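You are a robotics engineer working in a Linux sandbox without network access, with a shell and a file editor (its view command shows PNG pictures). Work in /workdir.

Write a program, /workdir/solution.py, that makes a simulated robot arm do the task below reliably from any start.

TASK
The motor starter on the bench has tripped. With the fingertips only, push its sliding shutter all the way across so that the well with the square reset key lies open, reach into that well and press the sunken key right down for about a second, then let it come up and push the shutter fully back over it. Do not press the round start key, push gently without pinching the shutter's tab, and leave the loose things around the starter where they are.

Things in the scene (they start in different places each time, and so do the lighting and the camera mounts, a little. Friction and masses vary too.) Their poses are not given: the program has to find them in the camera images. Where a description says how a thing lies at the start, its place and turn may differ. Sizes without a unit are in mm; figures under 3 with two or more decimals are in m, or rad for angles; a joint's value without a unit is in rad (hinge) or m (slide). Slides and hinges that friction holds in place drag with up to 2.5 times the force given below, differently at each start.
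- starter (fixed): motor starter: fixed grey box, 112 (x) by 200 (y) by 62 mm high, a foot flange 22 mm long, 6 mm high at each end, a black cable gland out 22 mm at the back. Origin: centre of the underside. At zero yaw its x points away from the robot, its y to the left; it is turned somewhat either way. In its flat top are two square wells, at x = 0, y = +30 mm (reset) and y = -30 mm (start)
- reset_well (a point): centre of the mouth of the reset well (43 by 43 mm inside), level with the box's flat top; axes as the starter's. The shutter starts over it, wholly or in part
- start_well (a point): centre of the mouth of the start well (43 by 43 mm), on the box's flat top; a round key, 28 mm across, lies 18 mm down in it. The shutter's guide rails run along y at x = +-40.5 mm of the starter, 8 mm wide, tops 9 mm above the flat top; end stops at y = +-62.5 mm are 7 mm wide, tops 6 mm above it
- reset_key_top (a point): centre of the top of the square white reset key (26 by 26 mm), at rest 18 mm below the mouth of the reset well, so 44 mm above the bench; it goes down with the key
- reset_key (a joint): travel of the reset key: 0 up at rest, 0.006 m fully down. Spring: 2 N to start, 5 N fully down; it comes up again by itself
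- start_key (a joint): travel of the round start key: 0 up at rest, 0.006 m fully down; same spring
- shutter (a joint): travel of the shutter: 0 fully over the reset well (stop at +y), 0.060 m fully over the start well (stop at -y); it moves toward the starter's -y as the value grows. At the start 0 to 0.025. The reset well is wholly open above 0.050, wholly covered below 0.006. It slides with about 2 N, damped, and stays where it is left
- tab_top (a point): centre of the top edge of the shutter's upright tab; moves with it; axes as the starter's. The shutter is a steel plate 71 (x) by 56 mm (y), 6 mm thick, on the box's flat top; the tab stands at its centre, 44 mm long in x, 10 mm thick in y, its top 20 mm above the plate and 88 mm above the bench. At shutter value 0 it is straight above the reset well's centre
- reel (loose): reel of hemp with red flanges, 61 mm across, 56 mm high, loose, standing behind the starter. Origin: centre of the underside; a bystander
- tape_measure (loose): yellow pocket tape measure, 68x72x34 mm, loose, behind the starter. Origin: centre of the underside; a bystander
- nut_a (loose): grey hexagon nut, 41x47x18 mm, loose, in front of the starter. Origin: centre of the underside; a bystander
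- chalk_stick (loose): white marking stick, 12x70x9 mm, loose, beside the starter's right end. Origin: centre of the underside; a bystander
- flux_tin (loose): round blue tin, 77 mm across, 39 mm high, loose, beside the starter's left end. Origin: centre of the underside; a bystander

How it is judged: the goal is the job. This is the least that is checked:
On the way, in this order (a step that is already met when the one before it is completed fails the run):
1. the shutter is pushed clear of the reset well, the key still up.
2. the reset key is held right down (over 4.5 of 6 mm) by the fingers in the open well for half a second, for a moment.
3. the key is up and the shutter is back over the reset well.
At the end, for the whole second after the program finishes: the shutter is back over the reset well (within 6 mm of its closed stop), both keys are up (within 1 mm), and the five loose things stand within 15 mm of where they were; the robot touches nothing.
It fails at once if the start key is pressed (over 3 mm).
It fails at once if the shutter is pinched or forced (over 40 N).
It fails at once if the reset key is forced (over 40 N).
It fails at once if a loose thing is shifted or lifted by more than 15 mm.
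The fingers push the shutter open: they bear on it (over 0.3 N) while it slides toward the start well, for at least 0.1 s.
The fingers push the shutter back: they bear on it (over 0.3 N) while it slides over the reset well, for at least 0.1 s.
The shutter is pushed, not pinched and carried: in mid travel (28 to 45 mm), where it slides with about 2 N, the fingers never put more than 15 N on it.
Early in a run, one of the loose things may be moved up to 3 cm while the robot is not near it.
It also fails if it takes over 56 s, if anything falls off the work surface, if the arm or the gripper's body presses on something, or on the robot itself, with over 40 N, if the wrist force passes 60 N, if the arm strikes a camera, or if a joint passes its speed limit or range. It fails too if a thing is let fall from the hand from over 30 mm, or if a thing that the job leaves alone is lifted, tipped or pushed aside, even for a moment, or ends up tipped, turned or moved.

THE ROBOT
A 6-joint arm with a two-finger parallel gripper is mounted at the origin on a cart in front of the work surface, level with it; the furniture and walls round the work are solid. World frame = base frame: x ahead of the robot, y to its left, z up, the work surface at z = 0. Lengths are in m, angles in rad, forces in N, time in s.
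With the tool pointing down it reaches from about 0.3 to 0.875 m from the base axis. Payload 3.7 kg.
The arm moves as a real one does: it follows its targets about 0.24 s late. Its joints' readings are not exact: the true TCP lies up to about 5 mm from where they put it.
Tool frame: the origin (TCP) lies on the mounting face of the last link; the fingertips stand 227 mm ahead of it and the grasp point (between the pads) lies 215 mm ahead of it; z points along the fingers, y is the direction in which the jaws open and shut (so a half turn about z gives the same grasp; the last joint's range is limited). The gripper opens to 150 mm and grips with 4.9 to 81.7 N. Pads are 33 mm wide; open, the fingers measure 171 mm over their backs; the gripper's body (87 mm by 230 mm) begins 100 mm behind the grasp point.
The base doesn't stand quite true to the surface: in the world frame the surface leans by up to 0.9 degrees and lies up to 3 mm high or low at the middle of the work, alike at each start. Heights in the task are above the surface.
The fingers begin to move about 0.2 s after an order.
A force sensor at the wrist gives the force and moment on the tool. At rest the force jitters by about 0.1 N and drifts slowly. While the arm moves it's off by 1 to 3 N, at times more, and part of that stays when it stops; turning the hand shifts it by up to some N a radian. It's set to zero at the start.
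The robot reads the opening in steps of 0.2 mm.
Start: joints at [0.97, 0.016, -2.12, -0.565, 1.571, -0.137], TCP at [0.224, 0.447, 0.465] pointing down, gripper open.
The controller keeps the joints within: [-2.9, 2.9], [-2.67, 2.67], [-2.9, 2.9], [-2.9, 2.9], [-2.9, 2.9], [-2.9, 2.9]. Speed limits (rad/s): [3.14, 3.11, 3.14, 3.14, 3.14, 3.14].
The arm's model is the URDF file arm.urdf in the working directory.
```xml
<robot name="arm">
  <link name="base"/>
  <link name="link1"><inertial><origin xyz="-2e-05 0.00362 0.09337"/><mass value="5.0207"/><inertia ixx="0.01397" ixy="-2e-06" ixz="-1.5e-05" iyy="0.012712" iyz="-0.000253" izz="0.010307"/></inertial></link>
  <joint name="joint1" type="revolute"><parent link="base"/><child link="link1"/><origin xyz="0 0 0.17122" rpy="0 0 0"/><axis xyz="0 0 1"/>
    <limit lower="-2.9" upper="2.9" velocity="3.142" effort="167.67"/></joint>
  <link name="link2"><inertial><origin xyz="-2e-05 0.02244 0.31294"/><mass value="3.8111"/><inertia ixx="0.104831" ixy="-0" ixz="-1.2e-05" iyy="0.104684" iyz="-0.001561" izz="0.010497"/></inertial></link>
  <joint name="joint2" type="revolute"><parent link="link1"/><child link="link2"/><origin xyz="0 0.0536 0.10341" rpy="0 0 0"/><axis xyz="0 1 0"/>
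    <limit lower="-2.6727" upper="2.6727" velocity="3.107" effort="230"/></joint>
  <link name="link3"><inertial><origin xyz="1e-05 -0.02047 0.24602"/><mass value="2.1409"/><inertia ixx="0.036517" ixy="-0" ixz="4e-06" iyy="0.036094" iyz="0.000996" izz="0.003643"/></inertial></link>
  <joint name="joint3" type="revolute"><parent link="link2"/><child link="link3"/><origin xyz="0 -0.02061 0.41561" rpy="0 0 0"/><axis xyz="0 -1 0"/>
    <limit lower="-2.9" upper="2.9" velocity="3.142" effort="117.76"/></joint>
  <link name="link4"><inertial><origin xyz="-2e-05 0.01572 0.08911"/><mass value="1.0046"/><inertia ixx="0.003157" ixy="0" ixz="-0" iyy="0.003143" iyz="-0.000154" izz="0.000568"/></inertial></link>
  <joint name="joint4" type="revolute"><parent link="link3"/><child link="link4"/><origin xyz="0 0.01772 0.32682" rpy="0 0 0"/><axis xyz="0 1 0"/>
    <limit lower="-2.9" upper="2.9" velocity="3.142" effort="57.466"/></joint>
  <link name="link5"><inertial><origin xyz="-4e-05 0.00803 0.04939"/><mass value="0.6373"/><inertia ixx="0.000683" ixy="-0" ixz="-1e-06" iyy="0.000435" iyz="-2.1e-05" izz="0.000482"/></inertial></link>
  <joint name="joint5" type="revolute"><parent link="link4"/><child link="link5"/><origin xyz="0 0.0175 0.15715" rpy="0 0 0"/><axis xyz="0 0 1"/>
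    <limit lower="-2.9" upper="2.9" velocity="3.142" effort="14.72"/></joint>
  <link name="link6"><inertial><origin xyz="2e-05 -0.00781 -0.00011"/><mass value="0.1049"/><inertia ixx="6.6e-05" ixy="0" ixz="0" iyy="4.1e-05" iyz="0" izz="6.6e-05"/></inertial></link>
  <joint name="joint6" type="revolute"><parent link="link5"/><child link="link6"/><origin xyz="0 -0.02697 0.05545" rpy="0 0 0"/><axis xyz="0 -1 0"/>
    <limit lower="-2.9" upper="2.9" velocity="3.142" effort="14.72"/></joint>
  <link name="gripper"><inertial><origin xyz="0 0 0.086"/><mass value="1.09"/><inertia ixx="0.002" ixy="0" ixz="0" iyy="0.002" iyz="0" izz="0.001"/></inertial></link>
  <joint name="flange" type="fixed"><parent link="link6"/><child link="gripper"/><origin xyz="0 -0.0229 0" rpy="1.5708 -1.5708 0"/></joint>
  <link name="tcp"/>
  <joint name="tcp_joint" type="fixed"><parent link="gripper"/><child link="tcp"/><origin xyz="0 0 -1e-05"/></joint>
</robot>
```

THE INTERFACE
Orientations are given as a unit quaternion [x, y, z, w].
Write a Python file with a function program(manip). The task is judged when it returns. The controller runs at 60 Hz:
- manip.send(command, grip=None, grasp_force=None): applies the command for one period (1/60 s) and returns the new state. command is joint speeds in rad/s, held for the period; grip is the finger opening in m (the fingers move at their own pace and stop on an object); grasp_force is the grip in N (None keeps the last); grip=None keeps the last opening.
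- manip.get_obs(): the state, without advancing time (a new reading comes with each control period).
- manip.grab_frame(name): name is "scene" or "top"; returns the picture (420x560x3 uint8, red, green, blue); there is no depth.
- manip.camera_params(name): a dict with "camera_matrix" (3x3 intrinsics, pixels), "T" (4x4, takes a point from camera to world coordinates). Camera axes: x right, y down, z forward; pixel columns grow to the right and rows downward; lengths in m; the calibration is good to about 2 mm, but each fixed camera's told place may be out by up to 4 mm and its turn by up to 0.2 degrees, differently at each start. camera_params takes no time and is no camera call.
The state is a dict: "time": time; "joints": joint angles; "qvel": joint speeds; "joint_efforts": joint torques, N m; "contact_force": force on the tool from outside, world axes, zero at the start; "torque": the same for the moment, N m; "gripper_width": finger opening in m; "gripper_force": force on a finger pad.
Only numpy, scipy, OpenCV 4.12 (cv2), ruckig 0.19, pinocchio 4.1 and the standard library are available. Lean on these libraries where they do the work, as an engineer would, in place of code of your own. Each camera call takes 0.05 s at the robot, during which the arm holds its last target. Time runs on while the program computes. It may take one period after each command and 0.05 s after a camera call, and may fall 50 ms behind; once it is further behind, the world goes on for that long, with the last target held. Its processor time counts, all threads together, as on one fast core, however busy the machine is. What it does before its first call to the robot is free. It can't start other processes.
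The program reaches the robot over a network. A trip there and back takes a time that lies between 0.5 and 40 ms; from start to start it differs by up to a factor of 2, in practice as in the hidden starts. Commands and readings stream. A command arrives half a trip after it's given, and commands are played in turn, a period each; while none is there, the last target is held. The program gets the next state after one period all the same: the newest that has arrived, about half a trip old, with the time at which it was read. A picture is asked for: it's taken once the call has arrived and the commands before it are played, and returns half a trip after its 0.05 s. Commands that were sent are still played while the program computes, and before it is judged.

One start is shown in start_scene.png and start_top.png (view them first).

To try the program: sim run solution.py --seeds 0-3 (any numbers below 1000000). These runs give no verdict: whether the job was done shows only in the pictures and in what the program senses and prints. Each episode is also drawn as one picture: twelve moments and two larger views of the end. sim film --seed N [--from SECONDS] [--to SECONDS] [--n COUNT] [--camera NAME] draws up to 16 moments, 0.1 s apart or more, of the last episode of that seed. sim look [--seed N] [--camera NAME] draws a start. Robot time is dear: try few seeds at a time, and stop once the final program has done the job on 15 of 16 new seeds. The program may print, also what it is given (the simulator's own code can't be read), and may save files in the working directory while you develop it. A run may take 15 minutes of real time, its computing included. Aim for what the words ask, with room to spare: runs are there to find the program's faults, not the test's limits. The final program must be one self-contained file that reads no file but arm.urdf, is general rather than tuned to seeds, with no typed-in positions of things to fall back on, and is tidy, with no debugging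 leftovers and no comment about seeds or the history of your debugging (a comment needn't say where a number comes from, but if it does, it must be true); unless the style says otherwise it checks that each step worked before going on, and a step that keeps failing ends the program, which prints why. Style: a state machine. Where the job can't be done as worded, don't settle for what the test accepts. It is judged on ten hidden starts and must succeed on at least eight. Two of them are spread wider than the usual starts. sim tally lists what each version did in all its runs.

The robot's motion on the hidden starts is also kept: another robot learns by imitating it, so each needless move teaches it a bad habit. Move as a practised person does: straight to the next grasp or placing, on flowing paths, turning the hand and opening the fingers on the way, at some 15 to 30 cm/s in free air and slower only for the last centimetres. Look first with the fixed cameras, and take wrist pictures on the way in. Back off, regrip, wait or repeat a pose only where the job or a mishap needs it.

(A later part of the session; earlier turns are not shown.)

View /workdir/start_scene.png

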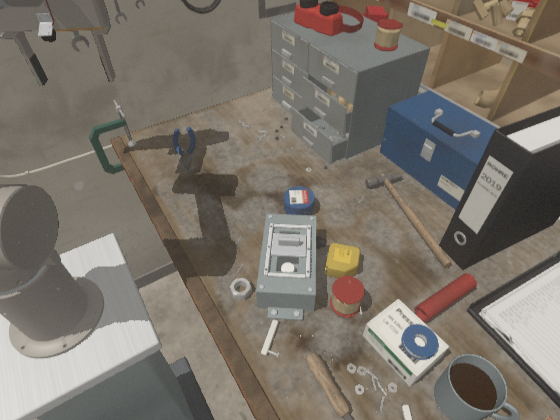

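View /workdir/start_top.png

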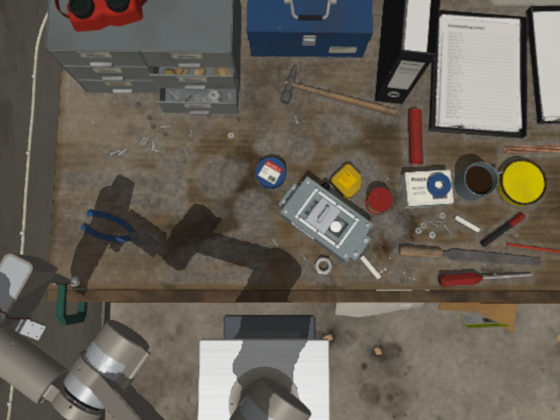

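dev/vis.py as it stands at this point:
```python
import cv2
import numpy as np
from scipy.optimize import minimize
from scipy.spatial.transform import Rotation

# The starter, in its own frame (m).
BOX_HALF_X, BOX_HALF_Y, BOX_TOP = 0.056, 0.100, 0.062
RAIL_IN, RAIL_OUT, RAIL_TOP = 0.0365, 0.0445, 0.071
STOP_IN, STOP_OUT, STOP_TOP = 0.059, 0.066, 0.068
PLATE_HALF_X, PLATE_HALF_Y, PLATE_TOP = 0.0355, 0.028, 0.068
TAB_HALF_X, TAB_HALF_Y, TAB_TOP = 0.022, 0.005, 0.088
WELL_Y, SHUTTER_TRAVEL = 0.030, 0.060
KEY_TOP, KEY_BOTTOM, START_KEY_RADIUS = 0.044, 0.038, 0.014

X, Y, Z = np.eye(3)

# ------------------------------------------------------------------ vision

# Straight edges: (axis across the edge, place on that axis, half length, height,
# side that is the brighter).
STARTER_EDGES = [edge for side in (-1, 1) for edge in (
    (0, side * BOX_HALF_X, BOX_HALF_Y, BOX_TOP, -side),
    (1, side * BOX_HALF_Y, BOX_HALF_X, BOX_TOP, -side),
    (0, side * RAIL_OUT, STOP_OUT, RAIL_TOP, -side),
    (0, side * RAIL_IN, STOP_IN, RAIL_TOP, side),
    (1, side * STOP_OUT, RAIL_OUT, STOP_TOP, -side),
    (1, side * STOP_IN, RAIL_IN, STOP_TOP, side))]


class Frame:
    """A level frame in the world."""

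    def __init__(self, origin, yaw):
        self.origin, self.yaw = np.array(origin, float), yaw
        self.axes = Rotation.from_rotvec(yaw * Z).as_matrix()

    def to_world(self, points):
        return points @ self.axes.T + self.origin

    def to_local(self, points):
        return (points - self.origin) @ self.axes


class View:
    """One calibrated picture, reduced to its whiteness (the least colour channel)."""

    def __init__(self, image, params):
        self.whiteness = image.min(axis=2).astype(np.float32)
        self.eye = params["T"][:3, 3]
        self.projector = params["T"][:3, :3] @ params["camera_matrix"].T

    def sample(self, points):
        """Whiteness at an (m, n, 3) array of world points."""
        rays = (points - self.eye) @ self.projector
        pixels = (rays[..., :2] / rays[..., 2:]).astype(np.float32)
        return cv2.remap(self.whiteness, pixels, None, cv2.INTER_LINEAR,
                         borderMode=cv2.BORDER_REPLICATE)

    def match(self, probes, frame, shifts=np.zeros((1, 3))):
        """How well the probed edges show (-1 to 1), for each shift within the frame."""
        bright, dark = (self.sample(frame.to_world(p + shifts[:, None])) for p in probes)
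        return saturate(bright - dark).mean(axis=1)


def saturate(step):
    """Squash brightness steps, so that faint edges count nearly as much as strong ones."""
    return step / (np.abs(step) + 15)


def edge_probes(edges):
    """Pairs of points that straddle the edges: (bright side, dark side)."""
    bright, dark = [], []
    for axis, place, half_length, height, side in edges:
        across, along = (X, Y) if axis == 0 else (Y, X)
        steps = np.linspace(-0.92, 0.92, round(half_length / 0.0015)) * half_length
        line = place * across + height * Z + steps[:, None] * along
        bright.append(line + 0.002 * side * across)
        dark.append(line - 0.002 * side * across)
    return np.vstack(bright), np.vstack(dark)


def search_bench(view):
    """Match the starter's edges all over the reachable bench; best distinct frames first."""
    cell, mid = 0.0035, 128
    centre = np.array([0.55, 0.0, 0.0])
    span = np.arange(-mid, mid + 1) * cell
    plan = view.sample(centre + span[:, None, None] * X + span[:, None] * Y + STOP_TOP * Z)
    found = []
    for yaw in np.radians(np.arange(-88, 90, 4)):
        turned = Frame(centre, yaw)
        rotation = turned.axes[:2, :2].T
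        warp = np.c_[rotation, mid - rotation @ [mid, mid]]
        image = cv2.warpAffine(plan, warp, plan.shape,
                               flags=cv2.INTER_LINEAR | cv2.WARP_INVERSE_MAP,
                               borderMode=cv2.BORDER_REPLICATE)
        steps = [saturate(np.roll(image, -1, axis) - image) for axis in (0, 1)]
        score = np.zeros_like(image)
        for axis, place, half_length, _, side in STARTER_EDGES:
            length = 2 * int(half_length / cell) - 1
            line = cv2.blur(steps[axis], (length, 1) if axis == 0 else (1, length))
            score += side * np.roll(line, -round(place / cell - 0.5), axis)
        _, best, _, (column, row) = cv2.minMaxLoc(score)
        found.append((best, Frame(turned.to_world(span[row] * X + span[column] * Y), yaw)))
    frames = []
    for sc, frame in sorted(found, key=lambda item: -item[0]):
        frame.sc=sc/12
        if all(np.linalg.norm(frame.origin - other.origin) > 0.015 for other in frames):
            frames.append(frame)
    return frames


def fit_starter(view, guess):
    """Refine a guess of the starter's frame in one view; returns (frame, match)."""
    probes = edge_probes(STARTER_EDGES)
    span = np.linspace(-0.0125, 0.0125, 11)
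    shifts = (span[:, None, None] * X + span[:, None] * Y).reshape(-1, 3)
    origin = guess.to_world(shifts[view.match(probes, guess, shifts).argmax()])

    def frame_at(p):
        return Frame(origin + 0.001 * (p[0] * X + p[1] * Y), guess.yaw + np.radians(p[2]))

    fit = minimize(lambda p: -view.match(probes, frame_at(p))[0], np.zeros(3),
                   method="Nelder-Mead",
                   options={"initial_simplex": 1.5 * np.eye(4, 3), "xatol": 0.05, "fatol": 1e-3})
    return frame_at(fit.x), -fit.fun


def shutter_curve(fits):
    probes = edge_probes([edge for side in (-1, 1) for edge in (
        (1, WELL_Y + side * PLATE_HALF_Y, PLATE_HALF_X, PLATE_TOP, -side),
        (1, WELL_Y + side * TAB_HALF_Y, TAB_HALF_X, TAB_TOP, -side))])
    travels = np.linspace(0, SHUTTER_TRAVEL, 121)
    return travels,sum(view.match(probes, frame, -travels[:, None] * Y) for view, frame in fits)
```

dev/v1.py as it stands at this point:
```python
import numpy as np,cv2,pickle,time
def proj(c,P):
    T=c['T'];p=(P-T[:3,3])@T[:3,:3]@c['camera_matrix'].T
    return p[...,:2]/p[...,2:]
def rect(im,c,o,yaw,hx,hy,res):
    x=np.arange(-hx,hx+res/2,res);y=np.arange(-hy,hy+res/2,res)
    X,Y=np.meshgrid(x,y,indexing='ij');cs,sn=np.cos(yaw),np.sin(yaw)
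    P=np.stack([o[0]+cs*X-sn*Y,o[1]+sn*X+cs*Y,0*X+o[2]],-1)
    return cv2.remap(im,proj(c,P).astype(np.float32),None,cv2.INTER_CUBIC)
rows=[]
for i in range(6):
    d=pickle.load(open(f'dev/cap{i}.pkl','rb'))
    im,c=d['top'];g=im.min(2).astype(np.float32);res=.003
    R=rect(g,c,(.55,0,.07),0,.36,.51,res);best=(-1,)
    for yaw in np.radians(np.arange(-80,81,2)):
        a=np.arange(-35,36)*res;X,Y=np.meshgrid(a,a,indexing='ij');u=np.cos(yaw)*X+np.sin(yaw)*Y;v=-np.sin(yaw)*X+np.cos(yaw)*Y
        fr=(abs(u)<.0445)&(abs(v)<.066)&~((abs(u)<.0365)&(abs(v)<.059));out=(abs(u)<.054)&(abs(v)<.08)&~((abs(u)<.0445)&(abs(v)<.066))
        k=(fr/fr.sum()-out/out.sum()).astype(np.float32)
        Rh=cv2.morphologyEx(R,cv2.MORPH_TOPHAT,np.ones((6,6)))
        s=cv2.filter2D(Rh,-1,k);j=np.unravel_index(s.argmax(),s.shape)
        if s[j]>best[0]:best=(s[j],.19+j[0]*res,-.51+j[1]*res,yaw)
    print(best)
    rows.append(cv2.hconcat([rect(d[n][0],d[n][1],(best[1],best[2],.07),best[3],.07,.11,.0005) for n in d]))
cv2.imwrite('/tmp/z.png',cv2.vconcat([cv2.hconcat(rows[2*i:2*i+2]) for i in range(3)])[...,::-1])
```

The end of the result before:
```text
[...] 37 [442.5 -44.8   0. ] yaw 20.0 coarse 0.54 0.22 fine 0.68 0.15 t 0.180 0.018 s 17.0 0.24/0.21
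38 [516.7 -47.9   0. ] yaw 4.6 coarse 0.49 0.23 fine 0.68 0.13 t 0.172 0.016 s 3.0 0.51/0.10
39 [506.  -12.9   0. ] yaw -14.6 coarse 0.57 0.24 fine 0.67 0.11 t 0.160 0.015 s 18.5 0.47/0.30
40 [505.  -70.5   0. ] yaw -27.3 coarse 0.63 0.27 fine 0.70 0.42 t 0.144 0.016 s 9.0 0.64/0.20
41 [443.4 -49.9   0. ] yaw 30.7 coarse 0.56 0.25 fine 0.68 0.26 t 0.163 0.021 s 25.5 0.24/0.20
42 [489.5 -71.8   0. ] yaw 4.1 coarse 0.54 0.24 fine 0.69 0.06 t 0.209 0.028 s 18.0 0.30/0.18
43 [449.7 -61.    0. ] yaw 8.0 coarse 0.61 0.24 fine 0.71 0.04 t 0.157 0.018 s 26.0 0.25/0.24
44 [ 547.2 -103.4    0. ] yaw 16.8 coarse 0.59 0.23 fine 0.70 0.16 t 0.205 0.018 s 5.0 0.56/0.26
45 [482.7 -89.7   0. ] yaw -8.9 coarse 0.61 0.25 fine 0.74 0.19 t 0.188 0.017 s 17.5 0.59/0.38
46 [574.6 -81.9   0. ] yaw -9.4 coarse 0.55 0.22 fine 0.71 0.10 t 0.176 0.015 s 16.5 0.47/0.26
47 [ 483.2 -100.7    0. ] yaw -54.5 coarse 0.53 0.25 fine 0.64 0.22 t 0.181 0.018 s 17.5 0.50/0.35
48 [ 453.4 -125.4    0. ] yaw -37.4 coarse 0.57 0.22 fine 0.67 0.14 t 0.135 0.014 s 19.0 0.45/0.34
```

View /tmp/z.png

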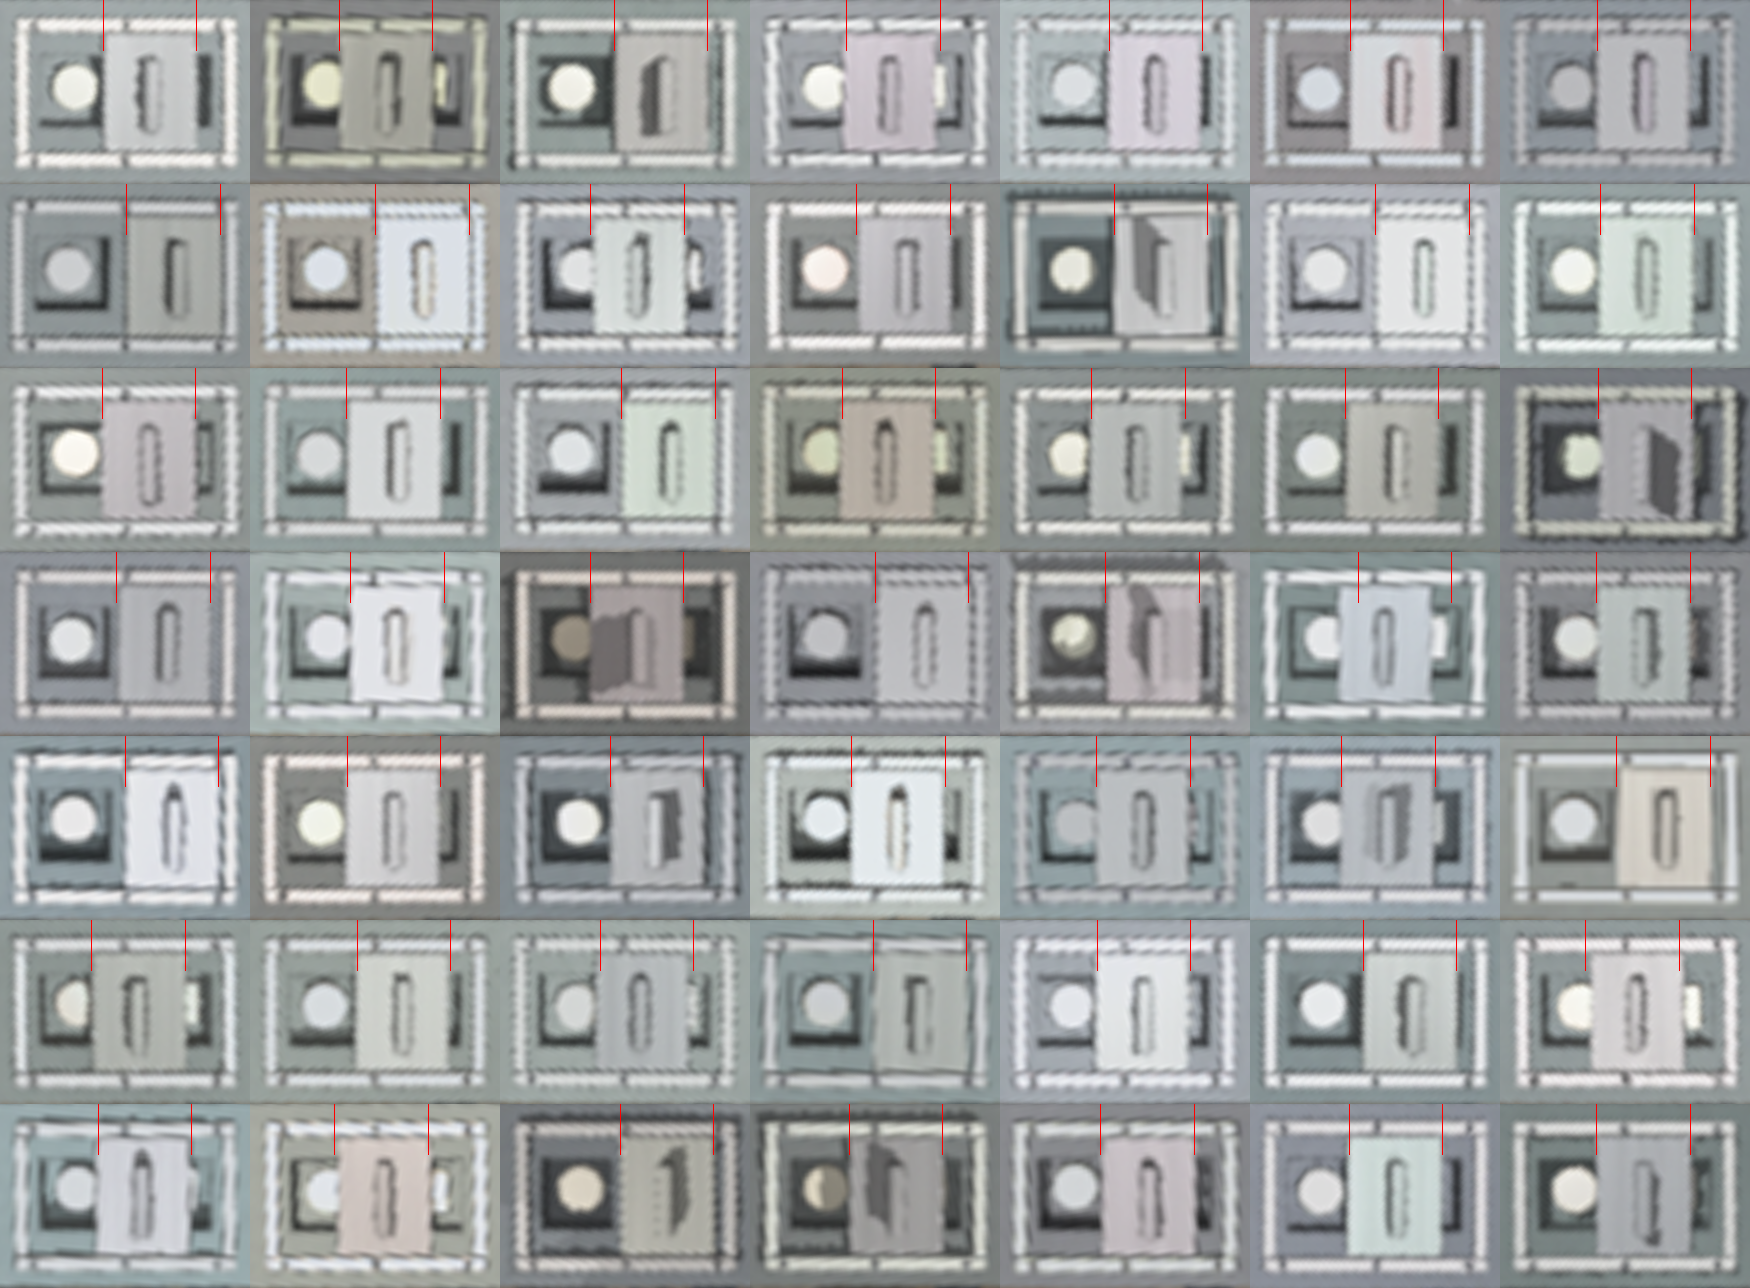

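```bash
cd /workdir; python3 - <<'E'
v=open('dev/vis.py').read()
v=v[:v.index('def shutter_curve')]
v=v.replace("for sc, frame in sorted","for _, frame in sorted").replace("        frame.sc=sc/12\n","")
v=v.replace("import cv2\nimport numpy as np\n","import cv2\nimport numpy as np\nimport pinocchio as pin\nimport ruckig\n")
v+='''
def read_shutter(fits):
    bright, dark = edge_probes([edge for side in (-1, 1) for edge in (
        (1, WELL_Y + side * PLATE_HALF_Y, PLATE_HALF_X, PLATE_TOP, -side),
        (1, WELL_Y + side * TAB_HALF_Y, TAB_HALF_X, TAB_TOP, -side))])
    clear_of_keys = (np.abs(bright[:, 0]) > START_KEY_RADIUS) | (bright[:, 2] > PLATE_TOP)
    probes = bright[clear_of_keys], dark[clear_of_keys]
    travels = np.linspace(0, SHUTTER_TRAVEL, 121)
    match = sum(view.match(probes, frame, -travels[:, None] * Y) for view, frame in fits)
    return travels[match.argmax()]

DT=1/60
model=pin.buildModelFromUrdf('arm.urdf');data=model.createData();fid=model.getFrameId('tcp')
TIP=pin.SE3(np.eye(3),.227*Z)
def fk(q):
    pin.framesForwardKinematics(model,data,q);return data.oMf[fid]*TIP
def ik(q,M):
    q=q.copy();G=M*TIP.inverse()
    for _ in range(3):
        pin.framesForwardKinematics(model,data,q)
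        e=pin.log6(data.oMf[fid].inverse()*G).vector
        q+=np.linalg.solve(pin.computeFrameJacobian(model,data,q,fid),e)
    return q
def program(m):
    import pickle
    vs=[View(m.grab_frame(n),m.camera_params(n)) for n in('top','scene')]
    f,_=fit_starter(vs[0],search_bench(vs[0])[0]);g,_=fit_starter(vs[1],f)
    s=read_shutter([(vs[0],f),(vs[1],g)]);F=Frame((f.origin+g.origin)/2,f.yaw)
    o=m.get_obs();S=dict(q=np.array(o['joints']),o=o);M0=fk(S['q']);print(M0,o['time'],s)
    Rs=[F.axes@np.array([[0,k,0],[k,0,0],[0,0,-1.]]) for k in(1,-1)]
    R=min(Rs,key=lambda R:np.linalg.norm(pin.log3(M0.rotation.T@R)));print(pin.log3(M0.rotation.T@R))
    log=[];pics={}
    def step(p,Rr=R):
        q=ik(S['q'],pin.SE3(Rr,F.to_world(p)));o=m.send((q-S['q'])*60,0.0,20);S.update(q=q,o=o,p=p)
        S['f']=o['contact_force']@F.axes;S['t']=F.to_local(fk(o['joints']).translation)
        log.append([o['time'],*p*1e3,*S['t']*1e3,*S['f'],*(o['torque']@F.axes),o['gripper_width']*1e3])
    def go(p,T,rot=False):
        p0=S['p'];p=np.array(p)
        for u in np.linspace(0,1,int(T*60))[1:]:
            u=u**3*(10-15*u+6*u*u);step(p0+(p-p0)*u,M0.rotation@pin.exp3(u*pin.log3(M0.rotation.T@R)) if rot else R)
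    def wait(T):
        for _ in range(int(T*60)):step(S['p'])
    def creep(d,v,lim,th):
        f0=S['f'].copy();p0=S['p']
        while np.linalg.norm(S['p']-p0)<lim and np.linalg.norm(S['f']-f0)<th: step(S['p']+d*v*DT)
        print('creep',S['o']['time'],S['p'],S['t'],S['f'],f0);t=S['t'].copy()
        go(S['p']+d*((t-S['p'])@d),.1);wait(.7);return t
    def pic(k): pics[k]={n:(m.grab_frame(n),m.camera_params(n)) for n in('top','scene')}
    S['p']=F.to_local(M0.translation);y=.03-s+.0215+.012
    go([0,y,.12],3,True);go([0,y,.079],1);wait(.6);pic('a')
    go([0,.008,.079],1.5);wait(.3)
    t=creep(-Y,.01,.035,6);pic('b')
    y=t[1]+.0385;go([0,y,.079],.8);wait(.5);pic('c')
    creep(-Z,.012,.05,8);pic('d')
    go([0,y,.11],1);wait(.5)
    pickle.dump((np.array(log),pics,F.origin,F.yaw),open('exp.pkl','wb'))
'''
open('dev/exp.py','w').write(v)
E
sim run dev/exp.py --seeds 0; mv exp.pkl dev/; python3 - <<'E'
import pickle,numpy as np,cv2
np.set_printoptions(suppress=True,precision=2,linewidth=200,threshold=100000)
L,p,_,_=pickle.load(open('/workdir/dev/exp.pkl','rb'))
print(L[::6])
cv2.imwrite('/tmp/z.png',cv2.hconcat([cv2.resize(p[k]['scene'][0][60:280,220:330],None,fx=4,fy=4,interpolation=cv2.INTER_CUBIC) for k in p])[...,::-1])
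E
```

View /tmp/z.png

```text
seed 0: ran (18.36 s, 0.12 s of it while the program computed)
  peaks (forces smoothed over 0.04 s; joint_speed as a share of its limit): {'wrist_N': 37.03, 'joint_speed': 0.25}
  printed:
      R =
        0.447342     0.894363 -0.000548617
        0.894363    -0.447342 -0.000786473
    -0.000948812  -0.00013884           -1
      p = 0.223549 0.447038 0.238073
     0.2417 0.015
    [-0.00018058  0.00094208 -0.08818094]
    creep 8.75 [ 0.         -0.01233333  0.079     ] [ 0.00021622 -0.00888526  0.07936598] [ 1.44236593  9.52344197 -5.75600869] [ 0.78580495  3.86738064 -3.58362045]
    creep 14.6583 [0.         0.02961474 0.0358    ] [0.00030266 0.02967139 0.03905385] [-4.55828235 -1.15996581  8.88816543] [-0.08737728 -0.02857572  0.09628552]
seed 0 drawn, picture: /workdir/pics/film_7_0.png
1 run
[[   0.26 -395.58  360.43  238.07 -395.57  360.44  238.08   -0.05    0.09   -0.     -0.     -0.      0.    150.08]
 [   0.36 -395.35  360.26  238.01 -395.58  360.45  238.09    0.05   -0.11   -0.02   -0.      0.     -0.01  150.08]
 [   0.46 -394.22  359.37  237.67 -395.58  360.44  238.08    0.03   -0.05    0.02    0.     -0.01   -0.    149.86]
 [   0.56 -391.57  357.27  236.88 -395.4   360.42  238.08   -0.34    0.19    0.      0.01    0.03   -0.01  137.76]
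 [   0.66 -386.93  353.62  235.49 -394.14  359.68  237.84   -0.34    0.29    0.15    0.02    0.01    0.    120.74]
 [   0.76 -380.    348.15  233.42 -391.52  357.55  237.03   -0.78   -0.23    0.24    0.01    0.02   -0.01  103.04]
 [   0.86 -370.58  340.72  230.61 -387.13  354.04  235.77    0.12   -0.19    0.09    0.02    0.03   -0.     85.34]
 [   0.96 -358.6   331.28  227.04 -380.62  349.01  233.94   -0.71   -0.2    -0.09    0.02    0.03   -0.     67.65]
 [   1.06 -344.1   319.84  222.71 -371.76  342.17  231.38   -0.72    0.71    0.03    0.02    0.03   -0.     49.95]
 [   1.16 -327.21  306.53  217.67 -360.48  333.45  228.05   -0.25    0.51    0.03    0.01    0.03   -0.01   32.26]
 [   1.26 -308.14  291.49  211.98 -346.79  322.91  224.05   -0.78    0.23    0.06    0.01    0.04    0.     14.56]
 [   1.36 -287.17  274.95  205.71 -330.75  310.56  219.35   -0.98    1.48   -0.67    0.02    0.03    0.01    2.24]
 [   1.46 -264.62  257.17  198.99 -312.49  296.5   213.99   -0.26    0.12   -0.51    0.02    0.02    0.      0.45]
 [   1.56 -240.9   238.46  191.9  -292.3   280.91  208.02   -1.17    0.51    0.24    0.01    0.02    0.      0.45]
 [   1.66 -216.4   219.15  184.59 -270.44  264.06  201.59   -0.03    0.4     0.47    0.01    0.02   -0.01    0.45]
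 [   1.76 -191.57  199.57  177.18 -247.37  246.17  194.76   -0.63    0.73   -1.07    0.02    0.01   -0.      0.45]
 [   1.86 -166.86  180.08  169.8  -223.34  227.66  188.38    0.81   -0.29   -0.15    0.01    0.01   -0.      0.45]
 [   1.96 -142.69  161.02  162.59 -198.92  208.68  181.38    0.83   -0.33   -0.17   -0.     -0.     -0.      0.45]
 [   2.06 -119.51  142.74  155.67 -174.59  189.51  174.11    0.02    0.2     0.04   -0.01    0.01    0.01    0.45]
 [   2.16  -97.71  125.55  149.16 -150.68  170.58  166.97   -0.7    -0.04   -0.52   -0.01   -0.     -0.01    0.45]
 [   2.26  -77.64  109.73  143.18 -127.62  152.17  160.08    0.17    0.58    0.63   -0.02   -0.     -0.      0.45]
 [   2.36  -59.63   95.52  137.8  -106.11  134.49  153.31   -0.49    0.04   -0.38   -0.02   -0.02   -0.      0.45]
 [   2.46  -43.92   83.13  133.11  -86.48  117.86  146.72   -0.3    -0.05   -0.65   -0.01   -0.02    0.01    0.45]
 [   2.56  -30.67   72.68  129.15  -68.11  102.99  141.23   -0.02   -0.09    0.26   -0.01   -0.02    0.      0.45]
 [   2.66  -19.97   64.25  125.96  -51.85   89.81  136.36    0.12   -0.02   -0.23   -0.02   -0.03    0.01    0.45]
 [   2.76  -11.81   57.81  123.53  -37.97   78.44  132.13    0.4     0.95   -0.83   -0.02   -0.04    0.01    0.45]
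 [   2.86   -6.06   53.28  121.81  -26.46   69.03  128.63    0.14   -0.49   -0.     -0.03   -0.03    0.      0.45]
 [   2.96   -2.46   50.44  120.73  -17.19   61.89  125.84   -0.1    -0.08    0.25   -0.02   -0.01    0.01    0.45]
 [   3.06   -0.63   49.    120.19  -10.3    56.73  123.71    0.34    0.14    0.22   -0.01   -0.03   -0.      0.45]
 [   3.16   -0.04   48.53  120.01   -5.7    53.2   122.19   -0.13   -0.25   -0.5    -0.01   -0.02   -0.01    0.45]
 [   3.26    0.     48.5   119.98   -2.89   51.03  121.31    0.09    0.15    0.02   -0.01   -0.01    0.01    0.45]
 [   3.36    0.     48.5   119.17   -1.39   49.86  120.84   -0.19   -0.2    -0.16   -0.02    0.      0.      0.45]
 [   3.46    0.     48.5   116.29   -0.53   49.32  120.5    -0.39    0.12    0.15   -0.      0.     -0.      0.45]
 [   3.56    0.     48.5   111.05    0.46   49.2   119.75   -0.16   -0.08    0.08   -0.      0.01    0.      0.45]
 [   3.66    0.     48.5   104.02    1.12   49.14  117.3    -0.29   -0.12   -0.03   -0.     -0.01   -0.01    0.45]
 [   3.76    0.     48.5    96.26    0.81   48.93  112.32   -0.02    0.13    0.35   -0.01    0.     -0.01    0.45]
 [   3.86    0.     48.5    89.02    0.5    48.75  105.8    -0.09    0.07    0.11   -0.01    0.     -0.01    0.45]
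 [   3.96    0.     48.5    83.43    0.3    48.63   98.64   -0.45    0.32   -0.13   -0.01    0.01   -0.      0.45]
 [   4.06    0.     48.5    80.14    0.1    48.56   91.81   -0.11    0.09    0.32    0.01   -0.     -0.01    0.45]
 [   4.16    0.     48.5    79.05   -0.04   48.5    86.3     0.18   -0.46   -0.35    0.      0.     -0.      0.45]
 [   4.26    0.     48.5    79.     -0.03   48.5    82.73    0.22   -0.08   -0.      0.01   -0.01   -0.      0.45]
 [   4.36    0.     48.5    79.      0.13   48.54   80.99   -0.2     0.06   -0.51    0.      0.01   -0.      0.45]
 [   4.46    0.     48.5    79.      0.33   48.59   80.32   -0.11    0.15   -0.24   -0.01   -0.01    0.      0.45]
 [   4.56    0.     48.5    79.      0.41   48.61   80.01   -0.12    0.22   -0.15   -0.      0.01    0.      0.45]
 [   4.66    0.     48.5    79.      0.41   48.61   79.81   -0.16   -0.01   -0.03   -0.      0.01    0.01    0.45]
 [   4.76    0.     48.5    79.      0.38   48.59   79.63   -0.21   -0.01   -0.11   -0.01    0.     -0.      0.45]
 [   4.98    0.     48.49   79.      0.29   48.58   79.41   -0.21    0.1    -0.12   -0.      0.      0.      0.45]
 [   5.08    0.     48.14   79.      0.25   48.59   79.37   -0.2     0.02   -0.06    0.      0.      0.      0.45]
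 [   5.18    0.     47.02   79.      0.25   48.5    79.35   -0.18   -0.03   -0.12   -0.      0.01   -0.      0.45]
 [   5.28    0.     44.88   79.      0.2    48.03   79.24   -0.03    0.05   -0.08    0.      0.      0.01    0.45]
 [   5.38    0.     41.71   79.      0.11   46.9    78.99   -0.25    0.38    0.05    0.02   -0.      0.      0.45]
 [   5.48    0.     37.63   79.     -0.07   44.92   78.57   -0.16    0.04   -0.06    0.02   -0.01    0.      0.45]
 [   5.58    0.     32.9    79.     -0.08   42.07   78.57   -0.28    0.21    0.1     0.01   -0.      0.01    0.45]
 [   5.68    0.     27.82   79.      0.06   38.41   78.85    0.03    0.5     0.31    0.     -0.     -0.      0.45]
 [   5.78    0.     22.78   79.      0.11   34.74   79.12    1.69    4.46   -3.05    1.09   -0.42    0.01    0.45]
 [   5.88    0.     18.13   79.      0.09   30.19   79.14    1.94    4.04   -3.16    1.06   -0.47    0.01    0.45]
 [   5.98    0.     14.19   79.      0.11   25.17   79.16    1.65    4.47   -3.18    1.05   -0.42   -0.      0.45]
 [   6.08    0.     11.19   79.      0.12   20.44   79.19    1.22    4.56   -3.81    1.03   -0.4    -0.      0.45]
 [   6.18    0.      9.23   79.      0.13   16.36   79.2     1.27    4.01   -3.38    1.02   -0.38    0.01    0.45]
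 [   6.28    0.      8.26   79.      0.15   13.12   79.22    0.84    3.78   -3.63    1.     -0.36   -0.      0.45]
 [   6.38    0.      8.     79.      0.16   10.84   79.23    1.26    3.92   -3.75    0.99   -0.34    0.01    0.45]
 [   6.48    0.      8.     79.      0.15    9.46   79.24    0.87    3.77   -3.61    0.97   -0.3     0.      0.45]
 [   6.58    0.      8.     79.      0.15    8.76   79.24    0.9     3.81   -3.67    0.97   -0.28    0.      0.45]
 [   6.68    0.      8.     79.      0.16    8.44   79.25    1.04    3.95   -3.72    0.96   -0.28   -0.01    0.45]
 [   6.78    0.      7.33   79.      0.16    8.25   79.26    0.61    3.97   -3.63    0.97   -0.24   -0.      0.45]
 [   6.88    0.      6.33   79.      0.15    8.01   79.25    0.59    4.1    -3.59    0.98   -0.22   -0.01    0.45]
 [   6.98    0.      5.33   79.      0.14    7.44   79.25    0.53    4.07   -3.65    0.98   -0.22   -0.01    0.45]
 [   7.08    0.      4.33   79.      0.16    6.58   79.25    0.59    4.03   -3.84    0.98   -0.22   -0.01    0.45]
 [   7.18    0.      3.33   79.      0.17    5.68   79.25    0.25    4.13   -3.54    1.     -0.19   -0.01    0.45]
 [   7.28    0.      2.33   79.      0.17    4.7    79.25    0.64    4.11   -3.93    0.99   -0.19   -0.01    0.45]
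 [   7.38    0.      1.33   79.      0.18    3.73   79.26    0.57    3.91   -3.85    0.99   -0.18   -0.02    0.45]
 [   7.48    0.      0.33   79.      0.18    2.72   79.27    0.54    4.02   -3.92    0.97   -0.16   -0.02    0.45]
 [   7.58    0.     -0.67   79.      0.19    1.74   79.27    0.76    4.13   -4.03    0.99   -0.18   -0.01    0.45]
 [   7.68    0.     -1.67   79.      0.19    0.76   79.28    0.36    4.     -3.93    0.99   -0.16   -0.01    0.45]
 [   7.78    0.     -2.67   79.      0.21   -0.27   79.28    0.54    4.33   -4.18    1.     -0.16   -0.02    0.45]
 [   7.88    0.     -3.67   79.      0.2    -1.27   79.27    0.44    4.1    -3.64    0.99   -0.13   -0.01    0.45]
 [   7.98    0.     -4.67   79.      0.18   -2.26   79.26    0.32    3.85   -3.97    0.98   -0.13   -0.02    0.45]
 [   8.08    0.     -5.67   79.      0.2    -3.27   79.28    0.44    4.19   -3.88    0.99   -0.14   -0.02    0.45]
 [   8.18    0.     -6.67   79.      0.22   -4.28   79.28    0.35    4.08   -3.93    0.98   -0.15   -0.01    0.45]
 [   8.28    0.     -7.67   79.      0.21   -5.27   79.29    0.31    3.96   -3.86    0.98   -0.12   -0.01    0.45]
 [   8.38    0.     -8.67   79.      0.21   -6.25   79.29    0.12    3.78   -3.61    0.97   -0.11   -0.01    0.45]
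 [   8.48    0.     -9.67   79.      0.22   -7.27   79.29    0.26    3.81   -3.65    0.98   -0.13   -0.02    0.45]
 [   8.58    0.    -10.67   79.      0.23   -8.26   79.3     0.28    4.03   -4.01    0.98   -0.13   -0.01    0.45]
 [   8.68    0.    -11.67   79.      0.24   -8.86   79.34    0.86    6.92   -4.99    1.75   -0.29   -0.01    0.45]
 [   8.78    0.    -11.24   79.      0.2    -8.92   79.39    1.82   10.69   -6.12    2.62   -0.48   -0.02    0.45]
 [   8.88    0.     -8.89   79.      0.19   -8.93   79.42    2.2    11.87   -6.92    2.94   -0.61   -0.02    0.45]
 [   8.98    0.     -8.89   79.      0.19   -8.92   79.42    3.12    9.86   -7.3     2.5    -0.85    0.01    0.45]
 [   9.08    0.     -8.89   79.      0.16   -8.89   79.44    3.86    8.67   -7.04    2.21   -1.04    0.04    0.45]
 [   9.18    0.     -8.89   79.      0.15   -8.89   79.46    3.23    7.76   -6.52    1.98   -0.87    0.04    0.45]
 [   9.28    0.     -8.89   79.      0.15   -8.87   79.45    3.31    7.36   -6.84    1.88   -0.87    0.03    0.45]
 [   9.38    0.     -8.89   79.      0.13   -8.88   79.45    3.05    7.27   -6.23    1.81   -0.79    0.03    0.45]
 [   9.48    0.     -8.89   79.      0.13   -8.86   79.45    3.2     7.12   -6.31    1.81   -0.83    0.04    0.45]
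 [   9.71    0.     -8.79   79.      0.15   -8.89   79.47    3.29    7.09   -6.43    1.79   -0.84    0.03    0.45]
 [   9.81    0.     -6.9    79.      0.13   -8.87   79.46    2.24    6.61   -5.67    1.7    -0.62    0.02    0.45]
 [   9.91    0.     -1.6    79.      0.16   -8.84   79.5     0.04    3.77   -3.62    0.98   -0.09   -0.01    0.45]
 [  10.01    0.      6.55   79.      0.81   -7.81   80.1    -0.5    -0.19   -0.28   -0.04   -0.01    0.01    0.45]
 [  10.11    0.     15.66   79.      1.21   -2.82   80.51    0.08   -0.29    0.13   -0.03   -0.      0.01    0.45]
 [  10.21    0.     23.44   79.      1.03    4.52   80.19   -0.76   -0.08   -0.18   -0.03   -0.      0.      0.45]
 [  10.31    0.     28.17   79.      0.74   12.59   79.8    -0.05   -0.31    0.04    0.01    0.      0.01    0.45]
 [  10.41    0.     29.59   79.      0.55   19.72   79.56   -0.66    0.38    0.17    0.02   -0.      0.01    0.45]
 [  10.51    0.     29.61   79.      0.4    24.65   79.42   -0.07    0.15    0.15    0.02    0.01   -0.01    0.45]
 [  10.61    0.     29.61   79.      0.3    27.24   79.36   -0.01   -0.05    0.      0.01    0.      0.01    0.45]
 [  10.71    0.     29.61   79.      0.26   28.43   79.34    0.01   -0.05    0.2    -0.      0.      0.01    0.45]
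 [  10.81    0.     29.61   79.      0.24   28.97   79.31   -0.18   -0.13    0.2     0.     -0.     -0.      0.45]
 [  10.91    0.     29.61   79.      0.26   29.24   79.32   -0.01    0.06    0.15   -0.      0.     -0.      0.45]
 [  11.12    0.     29.61   78.2     0.24   29.52   79.31   -0.15   -0.06    0.08    0.     -0.     -0.      0.45]
 [  11.22    0.     29.61   77.      0.1    29.54   78.99   -0.17    0.05    0.14   -0.01    0.01   -0.01    0.45]
 [  11.32    0.     29.61   75.8     0.24   29.61   78.38   -0.5    -0.25   -0.01   -0.01    0.      0.      0.45]
 [  11.43    0.     29.61   74.6     0.73   29.76   77.74   -0.02   -0.19   -0.22    0.     -0.      0.      0.45]
 [  11.53    0.     29.61   73.4     0.55   29.71   76.53   -0.26   -0.05   -0.16    0.01    0.01    0.01    0.45]
 [  11.62    0.     29.61   72.2     0.34   29.69   75.28   -0.28   -0.03    0.29    0.      0.01   -0.01    0.45]
 [  11.72    0.     29.61   71.      0.27   29.67   74.08    0.     -0.      0.33    0.     -0.01   -0.01    0.45]
 [  11.82    0.     29.61   69.8     0.27   29.66   72.92   -0.2    -0.01    0.21   -0.01   -0.01   -0.      0.45]
 [  11.93    0.     29.61   68.6     0.25   29.67   71.72    0.2     0.04    0.13    0.01   -0.      0.      0.45]
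 [  12.03    0.     29.61   67.4     0.25   29.67   70.54    0.07   -0.11   -0.14   -0.     -0.01   -0.      0.45]
 [  12.12    0.     29.61   66.2     0.25   29.67   69.35    0.15    0.06    0.06   -0.01   -0.01    0.      0.45]
 [  12.22    0.     29.61   65.      0.23   29.67   68.14   -0.17    0.15    0.15    0.     -0.     -0.01    0.45]
 [  12.32    0.     29.61   63.8     0.25   29.67   66.95   -0.36    0.33    0.11    0.01    0.01    0.      0.45]
 [  12.43    0.     29.61   62.6     0.24   29.68   65.75   -0.43    0.27    0.01    0.      0.      0.      0.45]
 [  12.53    0.     29.61   61.4     0.24   29.67   64.55   -0.23    0.39    0.09   -0.      0.     -0.      0.45]
 [  12.62    0.     29.61   60.2     0.23   29.68   63.36   -0.14    0.22    0.14    0.     -0.     -0.      0.45]
 [  12.72    0.     29.61   59.      0.23   29.67   62.15   -0.13    0.18    0.19    0.02   -0.     -0.01    0.45]
 [  12.82    0.     29.61   57.8     0.25   29.67   60.95   -0.06    0.28    0.1    -0.     -0.01   -0.01    0.45]
 [  12.93    0.     29.61   56.6     0.26   29.68   59.77    0.03   -0.02    0.09   -0.     -0.01    0.      0.45]
 [  13.03    0.     29.61   55.4     0.24   29.66   58.54    0.17   -0.16    0.15   -0.     -0.      0.      0.45]
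 [  13.12    0.     29.61   54.2     0.24   29.68   57.35   -0.09    0.09    0.38   -0.01    0.01    0.01    0.45]
 [  13.22    0.     29.61   53.      0.24   29.65   56.15   -0.11   -0.07    0.18   -0.01   -0.     -0.      0.45]
 [  13.32    0.     29.61   51.8     0.25   29.67   54.96   -0.04   -0.2     0.09   -0.      0.01    0.      0.45]
 [  13.43    0.     29.61   50.6     0.26   29.67   53.76   -0.33    0.22    0.31   -0.01    0.01    0.01    0.45]
 [  13.53    0.     29.61   49.4     0.24   29.66   52.54   -0.48    0.18    0.14   -0.      0.02   -0.01    0.45]
 [  13.62    0.     29.61   48.2     0.26   29.68   51.36   -0.32   -0.05   -0.06   -0.01    0.01    0.      0.45]
 [  13.72    0.     29.61   47.      0.27   29.67   50.17   -0.37   -0.03    0.02    0.      0.     -0.      0.45]
 [  13.82    0.     29.61   45.8     0.25   29.67   48.95   -0.26   -0.02    0.09   -0.01    0.01    0.      0.45]
 [  13.93    0.     29.61   44.6     0.26   29.69   47.77   -0.21   -0.09    0.28    0.01    0.     -0.01    0.45]
 [  14.03    0.     29.61   43.4     0.25   29.67   46.55   -0.39    0.02    0.12    0.     -0.01   -0.      0.45]
 [  14.12    0.     29.61   42.2     0.26   29.67   45.35   -0.31    0.25    0.18    0.01    0.      0.01    0.45]
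 [  14.22    0.     29.61   41.      0.26   29.68   44.22   -1.53   -0.07    2.46   -0.08    0.32    0.01    0.45]
 [  14.32    0.     29.61   39.8     0.28   29.68   43.06   -1.86   -0.26    2.99   -0.1     0.4     0.      0.45]
 [  14.43    0.     29.61   38.6     0.27   29.67   41.84   -2.17   -0.54    3.54   -0.12    0.49    0.01    0.45]
 [  14.53    0.     29.61   37.4     0.26   29.68   40.64   -2.45   -0.52    4.45   -0.13    0.57    0.01    0.45]
 [  14.62    0.     29.61   36.2     0.27   29.68   39.44   -2.78   -0.87    4.71   -0.16    0.66    0.      0.45]
 [  14.72    0.     29.61   38.87    0.38   29.71   38.76  -18.39   -5.67   32.76   -1.4     4.59   -0.      0.45]
 [  14.82    0.     29.61   39.05    0.37   29.69   38.75  -16.85   -5.29   32.52   -1.33    4.22   -0.      0.45]
 [  14.93    0.     29.61   39.05    0.31   29.7    38.92   -9.05   -3.48   19.93   -0.88    2.3     0.01    0.45]
 [  15.03    0.     29.61   39.05    0.28   29.69   39.01   -5.14   -2.45   13.26   -0.61    1.27    0.      0.45]
 [  15.12    0.     29.61   39.05    0.26   29.7    39.03   -3.65   -2.02   10.73   -0.52    0.87    0.      0.45]
 [  15.22    0.     29.61   39.05    0.28   29.7    39.06   -2.92   -1.84    9.68   -0.47    0.7    -0.      0.45]
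 [  15.32    0.     29.61   39.05    0.26   29.71   39.06   -2.56   -1.78    9.04   -0.46    0.61    0.      0.45]
 [  15.43    0.     29.61   39.05    0.27   29.68   39.08   -2.33   -1.75    8.87   -0.44    0.57    0.01    0.45]
 [  15.65    0.     29.61   39.43    0.25   29.69   39.06   -2.2    -1.8     8.62   -0.44    0.54    0.01    0.45]
 [  15.75    0.     29.61   42.46    0.24   29.68   39.1    -0.2    -1.26    5.62   -0.32    0.05    0.      0.45]
 [  15.85    0.     29.61   49.54    0.22   29.7    39.84    1.81   -0.55    3.91   -0.15   -0.52   -0.      0.45]
 [  15.95    0.     29.61   60.34    0.12   29.67   42.85    2.1     0.48    2.17    0.04   -0.58   -0.02    0.45]
 [  16.05    0.     29.61   73.4    -0.98   29.54   48.48   -0.12   -0.3    -0.62    0.      0.02    0.      0.45]
 [  16.15    0.     29.61   86.64   -1.15   29.51   57.59    0.19    0.26   -0.78   -0.01   -0.01    0.      0.45]
 [  16.25    0.     29.61   97.95   -0.66   29.64   69.12    0.32   -0.33   -0.09   -0.01   -0.01   -0.      0.45]
 [  16.35    0.     29.61  105.7    -0.19   29.71   81.27    0.07   -0.4     0.09   -0.01    0.      0.01    0.45]
 [  16.45    0.     29.61  109.36    0.16   29.8    92.3    -0.48   -0.48    0.33   -0.     -0.01   -0.01    0.45]
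 [  16.55    0.     29.61  110.      0.31   29.85  100.69   -0.38    0.18    0.27    0.      0.     -0.      0.45]
 [  16.65    0.     29.61  110.      0.29   29.82  105.71   -0.24    0.11    0.35    0.      0.      0.02    0.45]
 [  16.75    0.     29.61  110.      0.04   29.78  107.85   -0.4     0.17    0.09   -0.      0.01   -0.01    0.45]
 [  16.85    0.     29.61  110.     -0.18   29.73  108.68   -0.11    0.12    0.01    0.     -0.01    0.01    0.45]
 [  16.95    0.     29.61  110.     -0.2    29.71  109.18    0.03   -0.08   -0.13   -0.01   -0.01    0.      0.45]
 [  17.05    0.     29.61  110.     -0.12   29.74  109.57    0.06   -0.05    0.04   -0.01    0.      0.      0.45]]
```

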